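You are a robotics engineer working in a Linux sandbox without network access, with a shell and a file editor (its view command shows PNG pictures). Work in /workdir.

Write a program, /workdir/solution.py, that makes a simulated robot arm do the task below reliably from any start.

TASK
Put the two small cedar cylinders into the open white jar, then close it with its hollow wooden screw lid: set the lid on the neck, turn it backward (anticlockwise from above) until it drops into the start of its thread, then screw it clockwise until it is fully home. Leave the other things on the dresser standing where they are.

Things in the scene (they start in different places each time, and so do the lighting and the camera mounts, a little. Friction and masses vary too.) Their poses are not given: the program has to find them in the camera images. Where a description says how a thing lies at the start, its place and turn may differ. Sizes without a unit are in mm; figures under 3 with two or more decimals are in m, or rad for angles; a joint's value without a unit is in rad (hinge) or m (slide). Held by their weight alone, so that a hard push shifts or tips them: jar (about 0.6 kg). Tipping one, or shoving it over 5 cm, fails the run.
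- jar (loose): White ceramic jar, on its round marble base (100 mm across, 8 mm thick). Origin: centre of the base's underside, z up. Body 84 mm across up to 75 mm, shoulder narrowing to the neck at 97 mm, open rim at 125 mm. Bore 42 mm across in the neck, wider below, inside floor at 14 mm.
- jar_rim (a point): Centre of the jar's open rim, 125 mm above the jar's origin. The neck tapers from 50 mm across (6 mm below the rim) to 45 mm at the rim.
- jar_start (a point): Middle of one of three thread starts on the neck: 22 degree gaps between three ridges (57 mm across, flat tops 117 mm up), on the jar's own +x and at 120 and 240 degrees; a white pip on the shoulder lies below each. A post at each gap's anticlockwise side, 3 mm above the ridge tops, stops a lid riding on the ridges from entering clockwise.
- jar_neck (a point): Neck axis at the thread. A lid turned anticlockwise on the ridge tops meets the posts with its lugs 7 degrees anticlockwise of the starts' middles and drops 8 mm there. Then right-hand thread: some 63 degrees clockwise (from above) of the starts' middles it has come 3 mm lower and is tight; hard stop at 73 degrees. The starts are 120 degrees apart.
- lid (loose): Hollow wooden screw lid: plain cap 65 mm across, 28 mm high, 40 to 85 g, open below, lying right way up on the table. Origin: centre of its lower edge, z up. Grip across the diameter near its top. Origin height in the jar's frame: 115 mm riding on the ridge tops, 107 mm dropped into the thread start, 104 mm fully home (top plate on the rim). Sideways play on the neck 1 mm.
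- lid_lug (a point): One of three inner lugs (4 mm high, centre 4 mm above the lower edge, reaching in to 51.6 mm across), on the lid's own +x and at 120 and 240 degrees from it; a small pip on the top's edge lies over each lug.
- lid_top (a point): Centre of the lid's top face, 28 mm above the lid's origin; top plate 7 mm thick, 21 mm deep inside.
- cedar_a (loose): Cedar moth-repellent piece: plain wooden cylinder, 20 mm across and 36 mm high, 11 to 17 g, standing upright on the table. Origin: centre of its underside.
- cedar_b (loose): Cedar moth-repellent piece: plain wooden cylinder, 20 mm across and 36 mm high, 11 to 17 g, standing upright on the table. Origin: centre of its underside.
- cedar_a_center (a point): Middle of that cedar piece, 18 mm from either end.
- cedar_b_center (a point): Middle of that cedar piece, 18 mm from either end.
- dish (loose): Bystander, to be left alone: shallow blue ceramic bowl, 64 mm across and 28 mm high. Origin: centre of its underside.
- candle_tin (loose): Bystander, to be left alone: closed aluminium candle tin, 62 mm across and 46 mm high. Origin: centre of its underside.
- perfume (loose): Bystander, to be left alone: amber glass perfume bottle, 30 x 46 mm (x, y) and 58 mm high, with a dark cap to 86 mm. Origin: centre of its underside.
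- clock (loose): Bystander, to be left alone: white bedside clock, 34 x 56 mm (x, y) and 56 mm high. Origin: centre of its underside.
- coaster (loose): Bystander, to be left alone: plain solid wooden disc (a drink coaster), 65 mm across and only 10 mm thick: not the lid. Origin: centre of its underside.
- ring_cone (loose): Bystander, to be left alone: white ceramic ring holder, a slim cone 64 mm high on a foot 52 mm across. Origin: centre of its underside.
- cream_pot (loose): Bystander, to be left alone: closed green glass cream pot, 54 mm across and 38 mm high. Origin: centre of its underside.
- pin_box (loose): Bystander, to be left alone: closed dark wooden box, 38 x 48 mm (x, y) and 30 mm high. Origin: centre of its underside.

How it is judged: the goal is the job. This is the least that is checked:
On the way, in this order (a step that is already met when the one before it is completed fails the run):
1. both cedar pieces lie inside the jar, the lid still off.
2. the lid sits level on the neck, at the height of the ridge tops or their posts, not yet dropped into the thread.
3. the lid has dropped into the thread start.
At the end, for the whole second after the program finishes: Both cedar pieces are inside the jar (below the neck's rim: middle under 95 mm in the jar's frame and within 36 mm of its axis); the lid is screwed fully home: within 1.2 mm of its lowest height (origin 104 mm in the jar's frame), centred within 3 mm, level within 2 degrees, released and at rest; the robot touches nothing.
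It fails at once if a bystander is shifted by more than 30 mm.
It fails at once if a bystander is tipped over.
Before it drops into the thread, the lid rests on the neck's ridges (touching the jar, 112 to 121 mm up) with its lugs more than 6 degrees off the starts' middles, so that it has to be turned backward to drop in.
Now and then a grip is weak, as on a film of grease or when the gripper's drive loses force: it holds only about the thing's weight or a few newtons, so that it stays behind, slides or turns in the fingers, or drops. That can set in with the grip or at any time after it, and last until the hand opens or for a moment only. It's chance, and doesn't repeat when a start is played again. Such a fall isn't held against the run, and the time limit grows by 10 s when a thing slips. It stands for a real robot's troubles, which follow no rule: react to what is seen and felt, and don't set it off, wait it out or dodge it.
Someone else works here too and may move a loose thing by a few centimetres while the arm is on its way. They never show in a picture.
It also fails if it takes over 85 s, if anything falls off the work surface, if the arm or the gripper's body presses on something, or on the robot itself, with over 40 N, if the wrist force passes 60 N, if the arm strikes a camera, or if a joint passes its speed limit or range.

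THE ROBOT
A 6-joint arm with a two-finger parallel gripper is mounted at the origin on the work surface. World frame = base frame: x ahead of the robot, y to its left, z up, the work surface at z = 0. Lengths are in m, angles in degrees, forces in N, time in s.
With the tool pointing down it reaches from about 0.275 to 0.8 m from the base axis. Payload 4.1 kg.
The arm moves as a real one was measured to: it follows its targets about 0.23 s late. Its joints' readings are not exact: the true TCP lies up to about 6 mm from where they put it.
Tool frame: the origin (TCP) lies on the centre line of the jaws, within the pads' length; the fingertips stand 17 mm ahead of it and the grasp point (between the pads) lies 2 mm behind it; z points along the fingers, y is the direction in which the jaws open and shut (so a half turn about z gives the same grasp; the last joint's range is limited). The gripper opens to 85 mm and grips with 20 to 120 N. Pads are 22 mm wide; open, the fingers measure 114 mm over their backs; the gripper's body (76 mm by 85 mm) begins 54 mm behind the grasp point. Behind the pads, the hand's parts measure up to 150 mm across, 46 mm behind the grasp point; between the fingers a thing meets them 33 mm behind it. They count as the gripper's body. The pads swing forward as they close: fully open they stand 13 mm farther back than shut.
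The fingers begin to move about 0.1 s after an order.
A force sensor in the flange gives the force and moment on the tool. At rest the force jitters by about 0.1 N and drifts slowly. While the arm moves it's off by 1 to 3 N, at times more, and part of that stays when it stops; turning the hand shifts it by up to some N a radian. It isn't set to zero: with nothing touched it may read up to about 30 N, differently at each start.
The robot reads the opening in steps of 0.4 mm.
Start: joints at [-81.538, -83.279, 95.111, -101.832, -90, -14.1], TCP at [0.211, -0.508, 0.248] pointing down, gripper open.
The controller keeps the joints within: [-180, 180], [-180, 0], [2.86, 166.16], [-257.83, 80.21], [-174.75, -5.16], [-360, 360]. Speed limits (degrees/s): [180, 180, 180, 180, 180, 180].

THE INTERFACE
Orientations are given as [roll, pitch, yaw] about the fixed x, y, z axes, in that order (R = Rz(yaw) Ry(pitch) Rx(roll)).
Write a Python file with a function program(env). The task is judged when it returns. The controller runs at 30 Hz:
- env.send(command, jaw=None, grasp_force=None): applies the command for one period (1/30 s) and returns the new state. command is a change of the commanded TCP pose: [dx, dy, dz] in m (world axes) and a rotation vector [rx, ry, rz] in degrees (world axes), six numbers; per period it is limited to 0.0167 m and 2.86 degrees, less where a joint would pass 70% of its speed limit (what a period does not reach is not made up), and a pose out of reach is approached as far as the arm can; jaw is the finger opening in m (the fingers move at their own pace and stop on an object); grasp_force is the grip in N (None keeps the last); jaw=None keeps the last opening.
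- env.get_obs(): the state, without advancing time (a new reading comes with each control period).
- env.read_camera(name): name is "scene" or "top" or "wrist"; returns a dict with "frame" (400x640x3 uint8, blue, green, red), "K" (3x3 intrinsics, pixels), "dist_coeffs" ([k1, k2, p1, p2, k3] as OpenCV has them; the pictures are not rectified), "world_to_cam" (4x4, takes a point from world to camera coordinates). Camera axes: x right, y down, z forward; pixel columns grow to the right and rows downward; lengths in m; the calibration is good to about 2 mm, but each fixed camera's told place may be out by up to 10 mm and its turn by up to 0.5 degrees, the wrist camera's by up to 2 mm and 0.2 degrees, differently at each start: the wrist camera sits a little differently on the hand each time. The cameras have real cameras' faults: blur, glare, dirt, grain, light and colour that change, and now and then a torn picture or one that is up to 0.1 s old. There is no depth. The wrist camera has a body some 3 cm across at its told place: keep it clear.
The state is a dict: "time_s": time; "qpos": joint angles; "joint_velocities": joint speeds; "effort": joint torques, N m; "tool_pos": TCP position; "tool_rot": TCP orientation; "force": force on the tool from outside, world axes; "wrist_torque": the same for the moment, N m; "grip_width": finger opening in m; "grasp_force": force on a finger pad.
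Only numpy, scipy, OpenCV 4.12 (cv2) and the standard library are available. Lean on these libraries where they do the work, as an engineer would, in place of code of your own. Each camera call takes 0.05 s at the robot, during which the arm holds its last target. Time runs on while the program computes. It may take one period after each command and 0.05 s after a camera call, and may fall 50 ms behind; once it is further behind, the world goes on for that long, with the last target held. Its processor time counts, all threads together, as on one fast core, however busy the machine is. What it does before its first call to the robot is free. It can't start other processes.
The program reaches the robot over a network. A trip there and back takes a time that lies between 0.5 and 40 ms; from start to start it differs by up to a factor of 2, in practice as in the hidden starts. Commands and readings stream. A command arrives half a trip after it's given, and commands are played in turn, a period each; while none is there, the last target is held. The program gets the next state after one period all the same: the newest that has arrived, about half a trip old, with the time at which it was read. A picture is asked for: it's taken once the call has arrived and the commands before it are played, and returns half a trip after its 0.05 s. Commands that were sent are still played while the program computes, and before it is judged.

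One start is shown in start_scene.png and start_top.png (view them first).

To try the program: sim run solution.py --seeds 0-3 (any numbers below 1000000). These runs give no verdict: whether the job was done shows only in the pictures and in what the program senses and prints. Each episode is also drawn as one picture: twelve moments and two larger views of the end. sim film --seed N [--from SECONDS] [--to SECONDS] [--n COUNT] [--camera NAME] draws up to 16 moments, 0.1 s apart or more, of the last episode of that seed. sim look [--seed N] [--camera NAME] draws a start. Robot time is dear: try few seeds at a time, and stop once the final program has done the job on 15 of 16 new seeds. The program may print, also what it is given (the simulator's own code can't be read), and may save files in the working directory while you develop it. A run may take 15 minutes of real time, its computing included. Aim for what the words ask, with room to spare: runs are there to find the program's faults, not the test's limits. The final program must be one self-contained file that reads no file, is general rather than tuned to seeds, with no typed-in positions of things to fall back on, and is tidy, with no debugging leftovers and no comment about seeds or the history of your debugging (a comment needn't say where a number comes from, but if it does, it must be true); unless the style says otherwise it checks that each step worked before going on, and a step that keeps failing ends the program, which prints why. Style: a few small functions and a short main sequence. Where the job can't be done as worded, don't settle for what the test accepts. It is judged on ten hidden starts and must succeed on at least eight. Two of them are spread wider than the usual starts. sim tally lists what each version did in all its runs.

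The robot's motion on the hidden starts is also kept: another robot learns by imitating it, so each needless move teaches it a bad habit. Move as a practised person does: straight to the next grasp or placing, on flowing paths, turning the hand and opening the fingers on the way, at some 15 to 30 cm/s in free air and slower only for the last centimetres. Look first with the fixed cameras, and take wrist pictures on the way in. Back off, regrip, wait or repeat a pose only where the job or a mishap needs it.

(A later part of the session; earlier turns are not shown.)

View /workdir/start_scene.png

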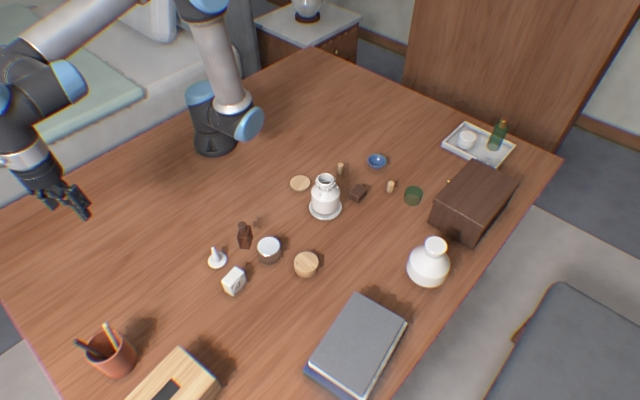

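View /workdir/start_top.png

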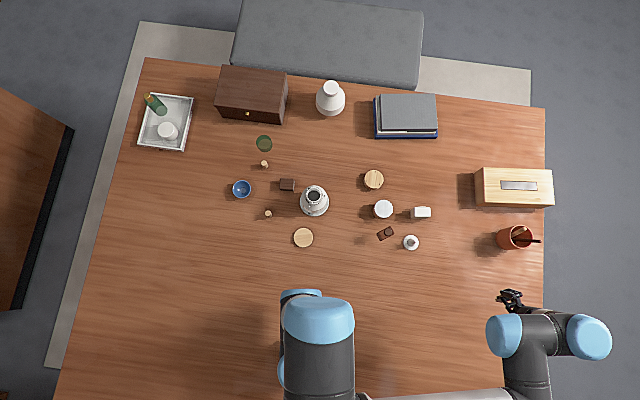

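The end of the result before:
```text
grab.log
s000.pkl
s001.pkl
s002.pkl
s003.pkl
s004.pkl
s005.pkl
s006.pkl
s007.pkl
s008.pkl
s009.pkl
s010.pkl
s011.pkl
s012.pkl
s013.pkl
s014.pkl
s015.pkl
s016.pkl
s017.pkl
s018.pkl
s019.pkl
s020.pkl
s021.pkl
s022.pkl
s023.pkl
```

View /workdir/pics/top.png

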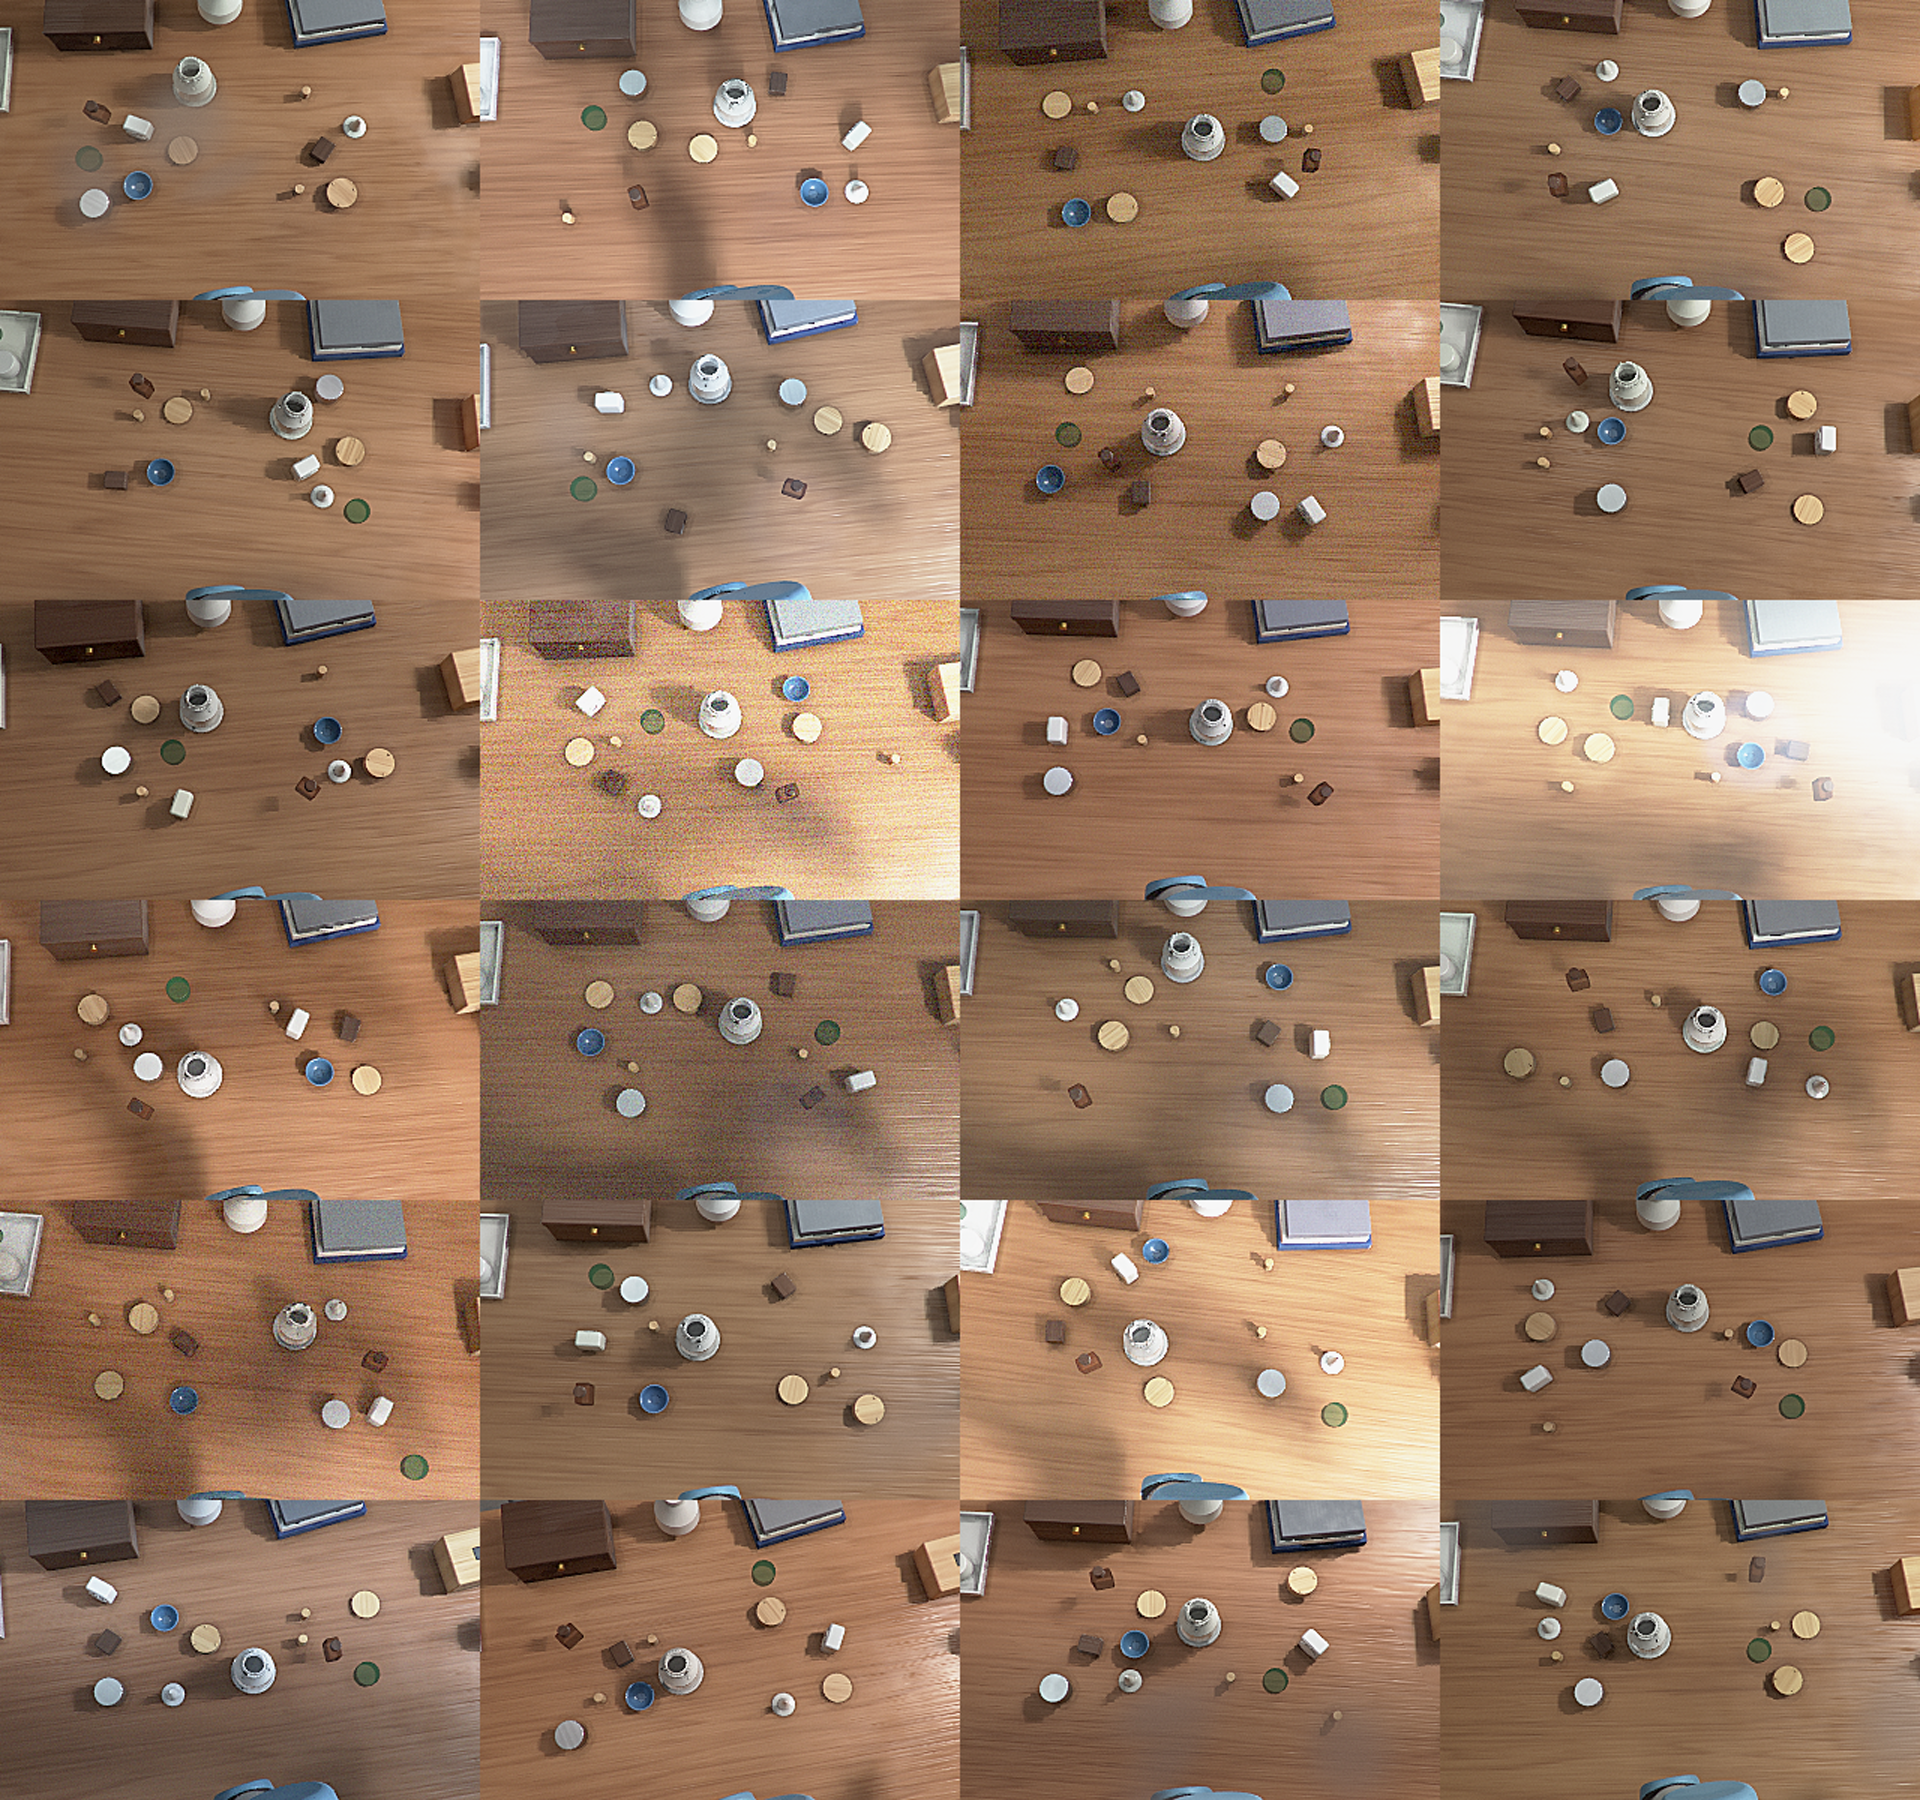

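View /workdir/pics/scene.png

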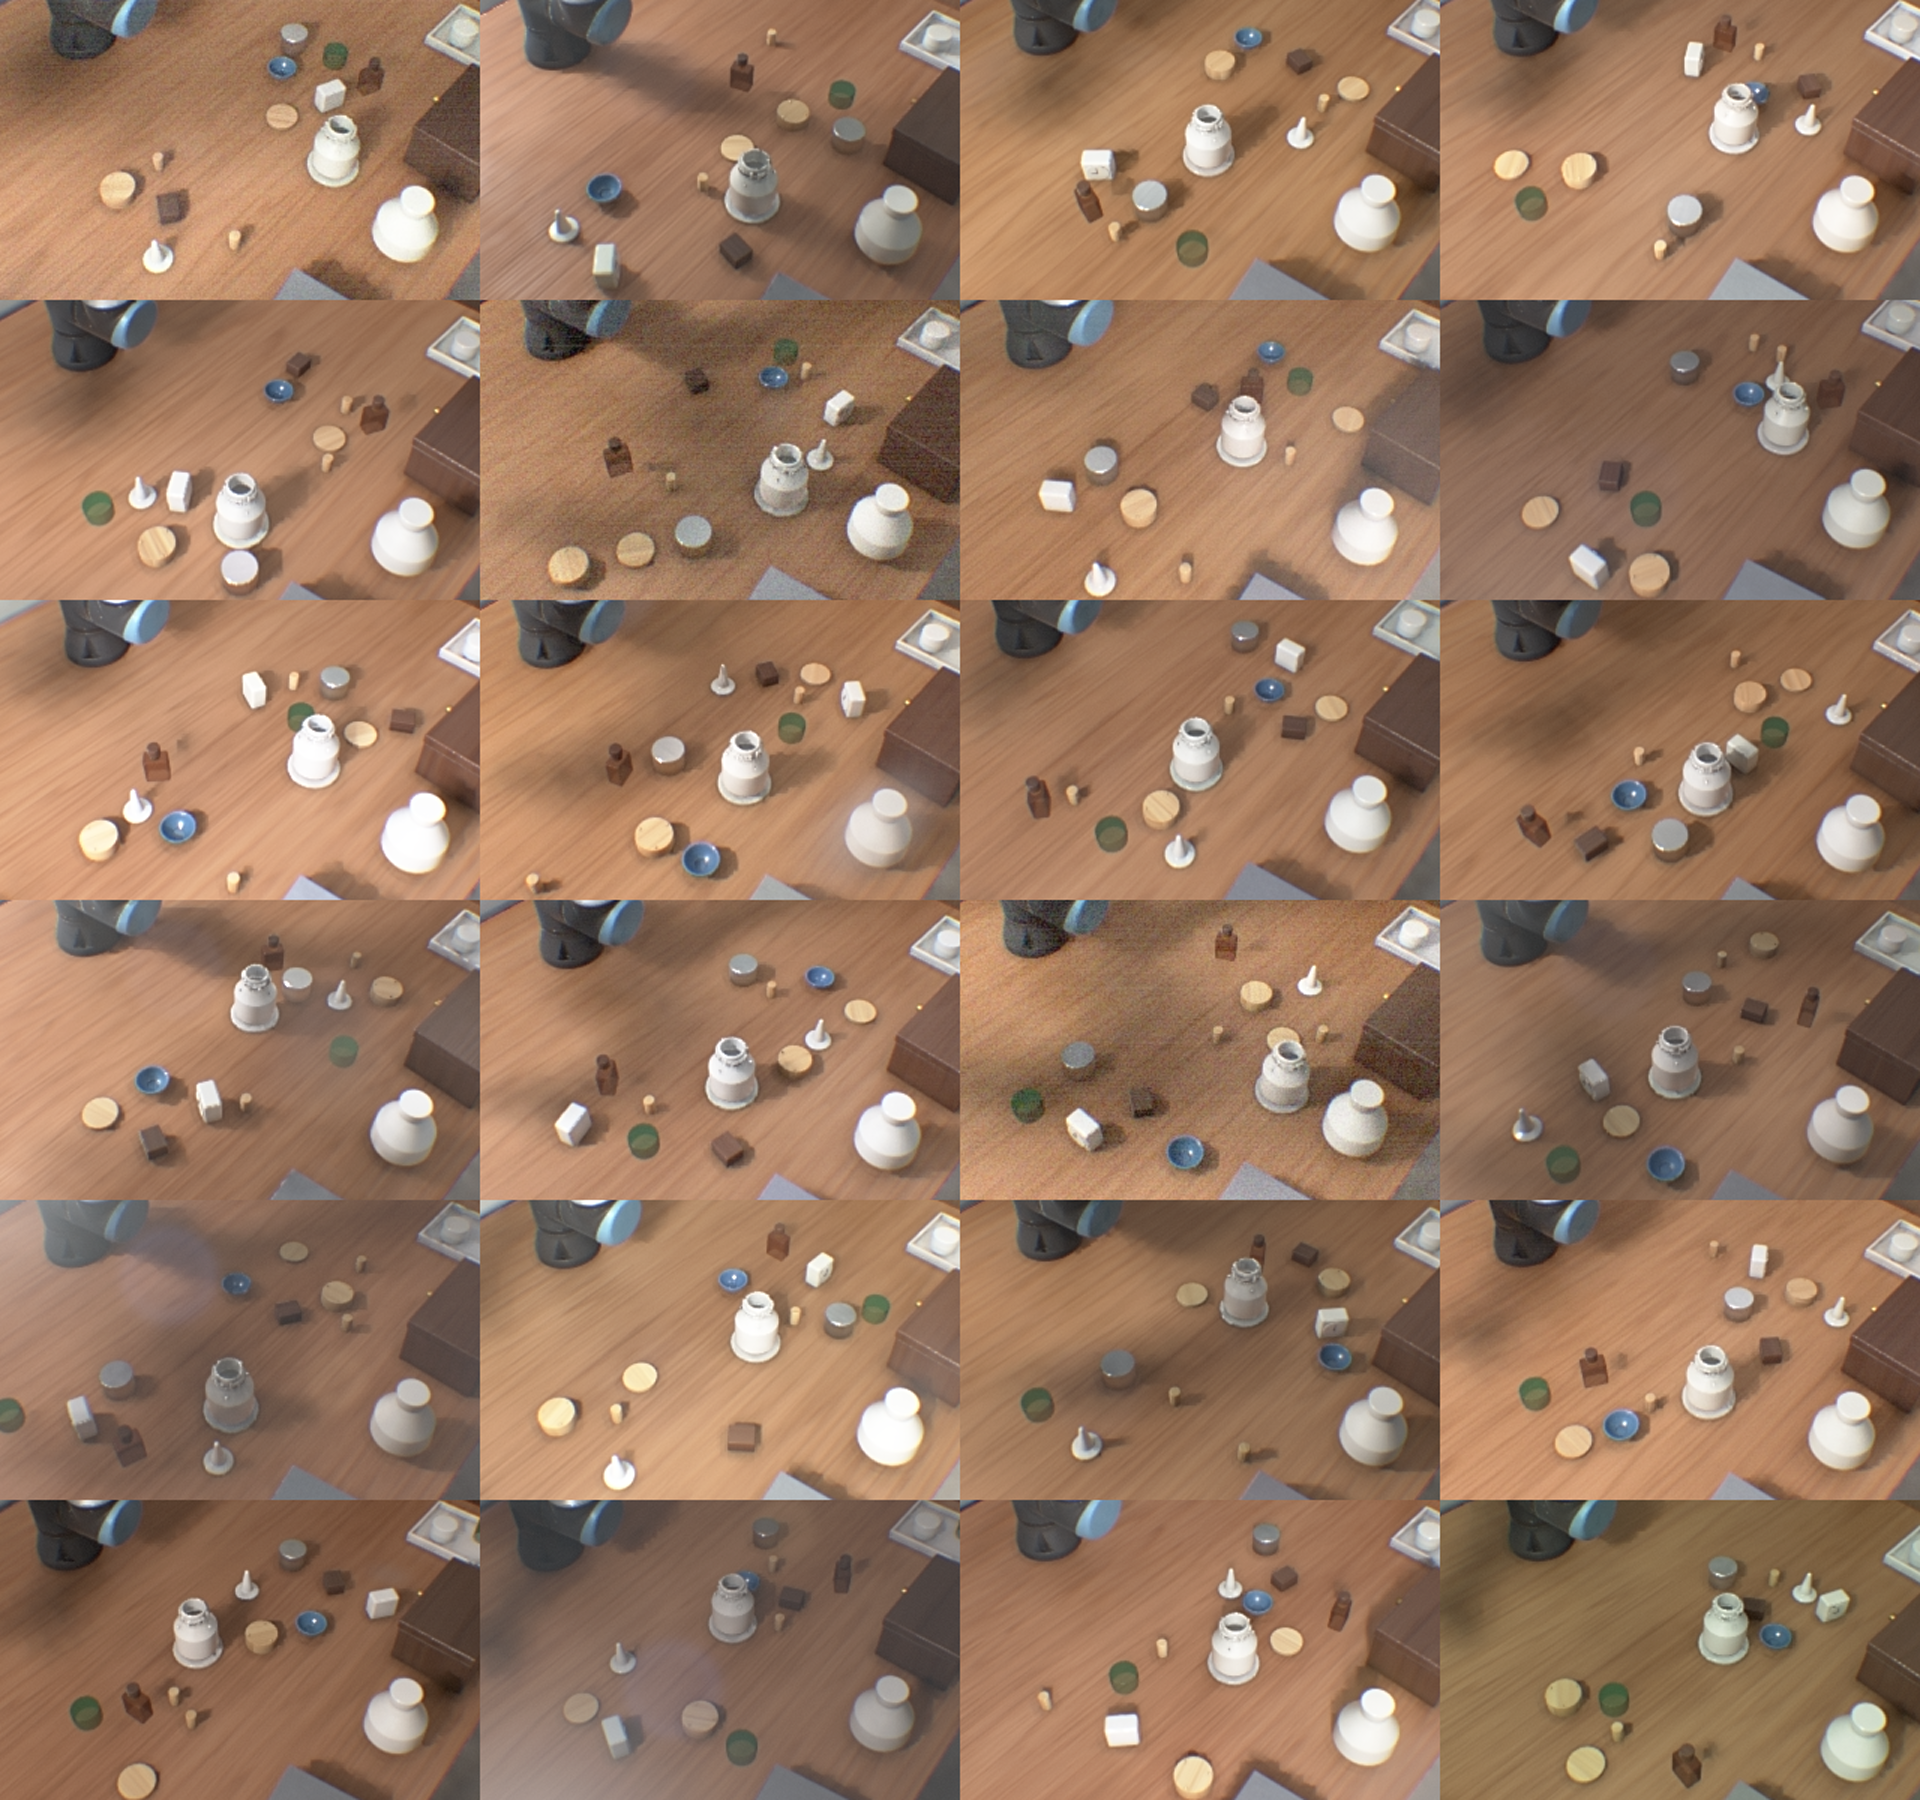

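```bash
cd /workdir; cat > dev/f.py <<'E'
import pickle,glob,cv2,numpy as np
fs=sorted(glob.glob('data/s*.pkl'))
def feat(im):
    im=cv2.GaussianBlur(im,(0,0),0.8)
    sm=cv2.resize(im,None,fx=.25,fy=.25,interpolation=cv2.INTER_AREA)
    bg=cv2.resize(cv2.medianBlur(sm,17),im.shape[1::-1])
    d=np.log((im.astype(np.float32)+8)/(bg.astype(np.float32)+8))
    return d
rows=[]
for s in (0,6,9,11,12,13,16,21,22):
    D=pickle.load(open(fs[s],'rb'))
    r=[]
    for n,(a,b) in (('top',(100,160)),('scene',(120,160))):
        d=feat(D[n][0]['frame'])[a:a+200,b:b+320]
        B,G,R=d[...,0],d[...,1],d[...,2]
        r+=[128+G*250,128+(G-R)*700,128+(B-G)*500]
    rows.append(np.hstack(r))
cv2.imwrite('pics/a.png',np.clip(np.vstack(rows),0,255).astype(np.uint8))
E
python3 dev/f.py
```

View /workdir/pics/a.png

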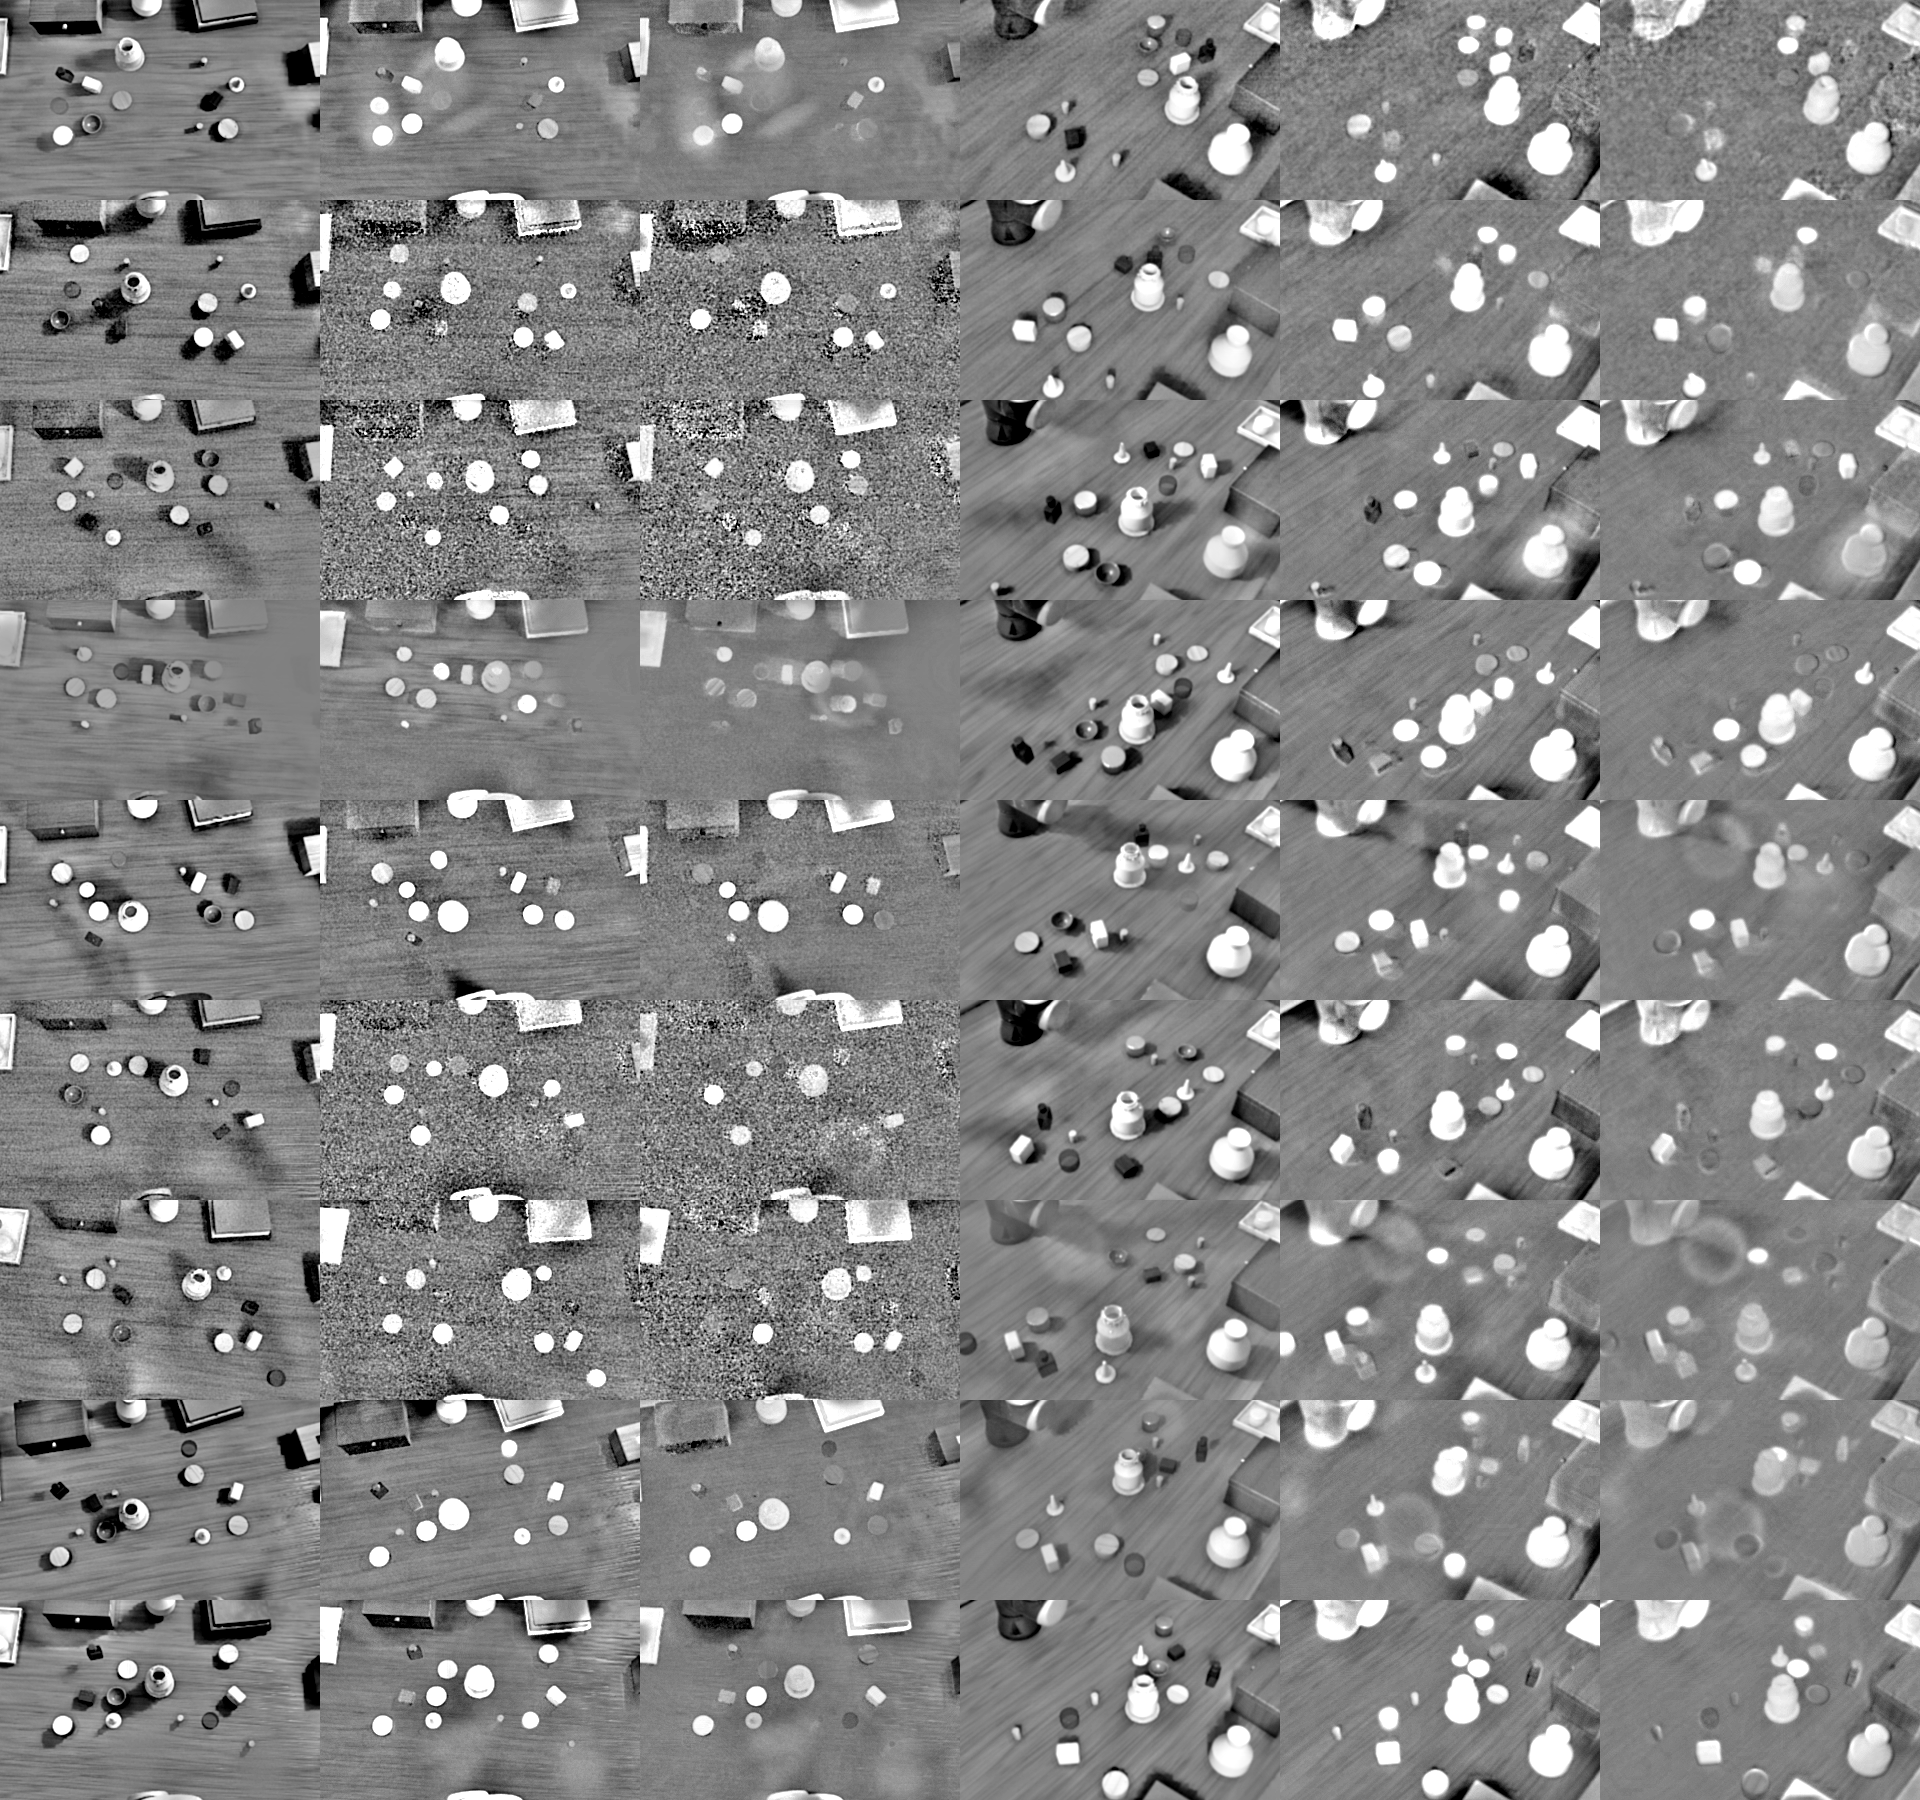

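```bash
cd /workdir; cat > dev/fx.py <<'E'
import cv2, numpy as np
cv2.setNumThreads(1)
class Grid:
    def __init__(s, centre, half, step):
        s.step=step; n=np.round(np.broadcast_to(half,2)/step).astype(int)
        s.size=tuple(int(v) for v in 2*n+1); s.corner=np.asarray(centre[:2])-n*step
    def xy(s,cell): return s.corner+s.step*np.asarray(cell,float)
    def cell(s,xy): return (np.asarray(xy)-s.corner)/s.step
def plan(shot,image,grid,z,shift=(0,0)):
    x,y=grid.corner+shift
    H=shot['world_to_cam'][:3]@np.array([[grid.step,0,x],[0,grid.step,y],[0,0,z],[0,0,1]])
    m=cv2.initUndistortRectifyMap(shot['K'],shot['dist_coeffs'],np.linalg.inv(H),np.eye(3),grid.size,cv2.CV_32FC1)
    return cv2.remap(image,*m,cv2.INTER_LINEAR)
def contrast(im):
    im=cv2.GaussianBlur(im,(0,0),0.7)
    sm=cv2.resize(im,None,fx=.25,fy=.25,interpolation=cv2.INTER_AREA)
    bg=cv2.resize(cv2.medianBlur(sm,19),im.shape[1::-1])
    return cv2.log((im+np.float32(8))/(bg+np.float32(8)))
def kern(r0,r1,step,a=None):
    n=int(r1/step)+1; y,x=np.mgrid[-n:n+1,-n:n+1]*step; r=np.hypot(x,y)
    k=(r>=r0)&(r<=r1)
    if a is not None: k&=x*np.cos(a)+y*np.sin(a)>r*0.8
    return (k/k.sum()).astype(np.float32)
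def mean(v,r0,r1,step,a=None): return cv2.filter2D(v,-1,kern(r0,r1,step,a))
def disc(v,r,step,gap=.003,w=.008):
    inner=mean(v,max(0,r-.012),r-.002,step)
    out=np.sort([mean(v,r+gap,r+gap+w,step,a) for a in np.arange(6)*np.pi/3],axis=0)
    return inner-out[3:].mean(0)
def peaks(s,g,n,r):
    s=s.copy();o=[]
    for _ in range(n):
        _,v,_,c=cv2.minMaxLoc(s); o.append((g.xy(c),v)); cv2.circle(s,c,int(r/g.step),-9,-1)
    return o
G=Grid((.51,0),(.26,.45),.003)
def jar_score(sh):
    d=sh['d']; w=d[...,0]-d[...,2]
    w=np.clip(cv2.GaussianBlur(w,(0,0),1)/np.percentile(plan(sh,w,G,.05),98.5),0,.7)
    s=0
    for z,r in((.008,.05),(.075,.042),(.12,.028)):
        v=plan(sh,w,G,z); s=s+mean(v,r-.012,r-.002,G.step)-.5*mean(v,r+.002,r+.012,G.step)
    v=plan(sh,d[...,1],G,.125)
    return s+mean(v,.02,.028,G.step)-mean(v,0,.016,G.step)
def wood(sh,z,r,shift):
    d=plan(sh,sh['d'],G,z,shift)
    s=disc(np.ascontiguousarray(d[...,1]),r,G.step)
    col=mean(d,0,r-.002,G.step)
    return s,col
if __name__=='__main__':
    import pickle,glob,time
    np.set_printoptions(precision=3,suppress=True)
    ims=[]
    for f in sorted(glob.glob('data/s*.pkl')):
        D=pickle.load(open(f,'rb')); t=time.time()
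        S=[D['top'][0],D['scene'][0]]
        for s in S: s['d']=contrast(s['frame'])
        js=[jar_score(s) for s in S]
        j0=peaks(js[0]+cv2.dilate(js[1],np.ones((15,15))),G,2,.08)
        m=np.zeros_like(js[1]); cv2.circle(m,tuple(G.cell(j0[0][0]).astype(int)),14,1,-1)
        j=[peaks(x*m,G,1,.1)[0][0] for x in js]
        jar=(j[0]+j[1])/2; sh=[x-jar for x in j]
        def sc(z,r,pr=False):
            o=[]
            for s,h in zip(S,sh):
                a,c=wood(s,z,r,h); o.append(np.minimum(a,c[...,1]+.1)-2*np.maximum(0,c[...,0]-c[...,1]-.08))
            return o
        c=sc(.036,.01); l=sc(.028,.0325); k=sc(.010,.0325)
        cs=c[0]+cv2.dilate(np.maximum(c[1],0),np.ones((5,5)))
        cv2.circle(cs,tuple(G.cell(jar).astype(int)),18,-9,-1)
        cp=peaks(cs,G,3,.025)
        ls=l[0]+cv2.dilate(np.maximum(l[1],0),np.ones((3,3))); ks=k[0]+cv2.dilate(np.maximum(k[1],0),np.ones((3,3)))
        lp=peaks(np.maximum(ls,ks),G,3,.05)
        def at(s,p,n=3): x,y=np.round(G.cell(p)).astype(int); return s[max(0,y-n):y+n+1,max(0,x-n):x+n+1].max()
        print(f[-7:-4],jar,np.array([v for _,v in j0]),sh[0]*1000,'ced',[np.array([at(c[0],p,0),at(c[1],p,2)]).round(2).tolist().__repr__() and '%.2f+%.2f'%(at(c[0],p,0),at(c[1],p,2)) for p,v in cp],'lid',['%.2f/%.2f'%(at(ls,p),at(ks,p)) for p,v in lp],'%.2f'%(time.time()-t))
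        im=plan(S[0],S[0]['frame'],G,.03,sh[0])
        P=lambda p:tuple(np.round(G.cell(p)).astype(int))
        cv2.circle(im,P(jar),3,(0,0,255),-1)
        for i,(p,v) in enumerate(cp): cv2.circle(im,P(p),7,(0,255,0) if i<2 else (0,0,0),1)
        best=max(lp[:2],key=lambda q:at(ls,q[0])-at(ks,q[0]))
        for p,v in lp[:2]: cv2.circle(im,P(p),14,(255,0,0) if p is best[0] else (255,255,255),1)
        ims.append(im)
    ims+=[ims[0]*0]*(-len(ims)%8)
    cv2.imwrite('pics/a.png',cv2.resize(np.vstack([np.hstack(ims[i:i+8]) for i in range(0,len(ims),8)]),None,fx=1.4,fy=1.4))
E
python3 dev/fx.py
```

View /workdir/pics/a.png

```text
000 [0.651 0.092] [3.833 1.919] [ 6.  -1.5] ced ['0.42+0.30', '0.42+0.27', '0.52+0.04'] lid ['0.80/0.50', '0.47/0.51', '0.27/0.28'] 1.52
001 [ 0.605 -0.035] [3.952 1.887] [-7.5  7.5] ced ['0.56+0.34', '0.43+0.33', '-0.00+0.35'] lid ['0.69/0.92', '0.87/0.54', '0.30/0.30'] 1.44
002 [ 0.53  -0.015] [4.258 1.704] [4.5 0. ] ced ['0.53+0.40', '0.51+0.31', '0.61+0.01'] lid ['0.90/0.97', '0.76/0.60', '0.19/0.19'] 1.22
003 [0.556 0.08 ] [4.19  1.805] [-1.5  1.5] ced ['0.55+0.40', '0.58+0.35', '0.34+0.01'] lid ['0.74/0.93', '0.83/0.61', '0.20/0.22'] 1.37
004 [ 0.584 -0.102] [4.314 2.006] [-1.5  0. ] ced ['0.38+0.27', '0.33+0.21', '0.15+0.11'] lid ['0.64/0.64', '0.59/0.38', '0.16/0.16'] 1.39
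005 [ 0.651 -0.002] [3.92  1.806] [-3.   1.5] ced ['0.52+0.40', '0.49+0.39', '0.27+0.02'] lid ['0.82/0.55', '0.65/0.80', '0.25/0.26'] 1.41
006 [0.543 0.072] [4.106 1.638] [-3.  0.] ced ['0.46+0.32', '0.39+0.25', '0.11+0.08'] lid ['0.88/0.65', '0.77/0.87', '0.16/0.17'] 1.37
007 [0.627 0.139] [3.926 1.735] [ 0.  -1.5] ced ['0.64+0.34', '0.52+0.27', '0.42+0.01'] lid ['0.93/0.54', '0.87/0.92', '0.30/0.31'] 1.35
008 [0.608 0.057] [4.084 1.932] [-7.5  3. ] ced ['0.56+0.27', '0.46+0.33', '0.57+0.01'] lid ['0.90/0.64', '0.56/0.82', '0.64/0.64'] 1.44
009 [ 0.585 -0.003] [3.984 1.829] [6. 0.] ced ['0.35+0.35', '0.15+0.33', '0.24+0.03'] lid ['0.85/0.86', '0.64/0.33', '0.17/0.17'] 1.47
010 [ 0.542 -0.036] [4.202 1.749] [-4.5 -3. ] ced ['0.43+0.46', '0.56+0.31', '0.36+0.01'] lid ['0.84/0.94', '0.81/0.52', '0.23/0.24'] 1.45
011 [ 0.575 -0.045] [3.541 1.647] [-4.5  6. ] ced ['0.33+0.38', '0.06+0.33', '0.28+0.01'] lid ['0.48/0.55', '0.45/0.30', '0.10/0.04'] 1.42
012 [0.455 0.083] [4.03  1.634] [-7.5  7.5] ced ['0.58+0.40', '0.40+0.26', '0.37+-0.00'] lid ['0.86/0.54', '0.77/0.82', '0.40/0.41'] 1.48
013 [ 0.558 -0.043] [4.164 1.599] [3.  4.5] ced ['0.55+0.46', '0.44+0.30', '0.28+0.01'] lid ['0.78/0.92', '0.76/0.42', '0.33/0.35'] 1.44
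014 [0.684 0.04 ] [4.182 1.582] [0.  1.5] ced ['0.53+0.34', '0.41+0.32', '0.38+-0.02'] lid ['0.94/0.61', '0.72/0.82', '0.23/0.23'] 1.46
015 [ 0.532 -0.039] [4.39  1.618] [-1.5  3. ] ced ['0.54+0.34', '0.39+0.23', '0.01+0.42'] lid ['0.71/0.80', '0.69/0.47', '0.20/0.20'] 1.39
016 [ 0.576 -0.111] [3.934 1.5  ] [-9. -6.] ced ['0.42+0.26', '0.41+0.22', '0.25+0.00'] lid ['0.81/0.51', '0.58/0.73', '0.16/0.20'] 1.46
017 [0.514 0.068] [4.074 1.624] [-7.5  4.5] ced ['0.48+0.35', '0.53+0.29', '0.28+-0.01'] lid ['0.74/1.04', '0.84/0.73', '0.36/0.38'] 1.36
018 [0.483 0.135] [3.782 1.859] [-6.  3.] ced ['0.30+0.41', '0.27+0.21', '0.28+-0.00'] lid ['0.81/0.45', '0.52/0.63', '0.17/0.03'] 1.43
019 [ 0.6   -0.026] [4.203 1.797] [6.  4.5] ced ['0.41+0.25', '0.39+0.25', '0.39+-0.01'] lid ['0.56/0.66', '0.57/0.35', '0.13/0.15'] 1.33
020 [ 0.44  -0.042] [4.144 1.486] [-4.5  0. ] ced ['0.53+0.50', '0.38+0.31', '0.43+0.02'] lid ['0.87/0.90', '0.87/0.62', '0.51/0.51'] 1.52
021 [0.48  0.081] [4.012 1.87 ] [6. 3.] ced ['0.38+0.19', '0.30+0.26', '0.52+0.01'] lid ['0.66/0.49', '0.45/0.59', '0.19/0.16'] 1.51
022 [0.553 0.015] [4.112 2.061] [ 1.5 -3. ] ced ['0.40+0.33', '0.26+0.29', '0.48+0.01'] lid ['1.09/0.72', '0.83/1.09', '0.42/0.45'] 1.50
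023 [0.513 0.066] [4.096 2.132] [ 0. -3.] ced ['0.44+0.42', '0.45+0.29', '0.18+0.01'] lid ['0.77/0.92', '0.85/0.56', '0.29/0.30'] 1.62
```

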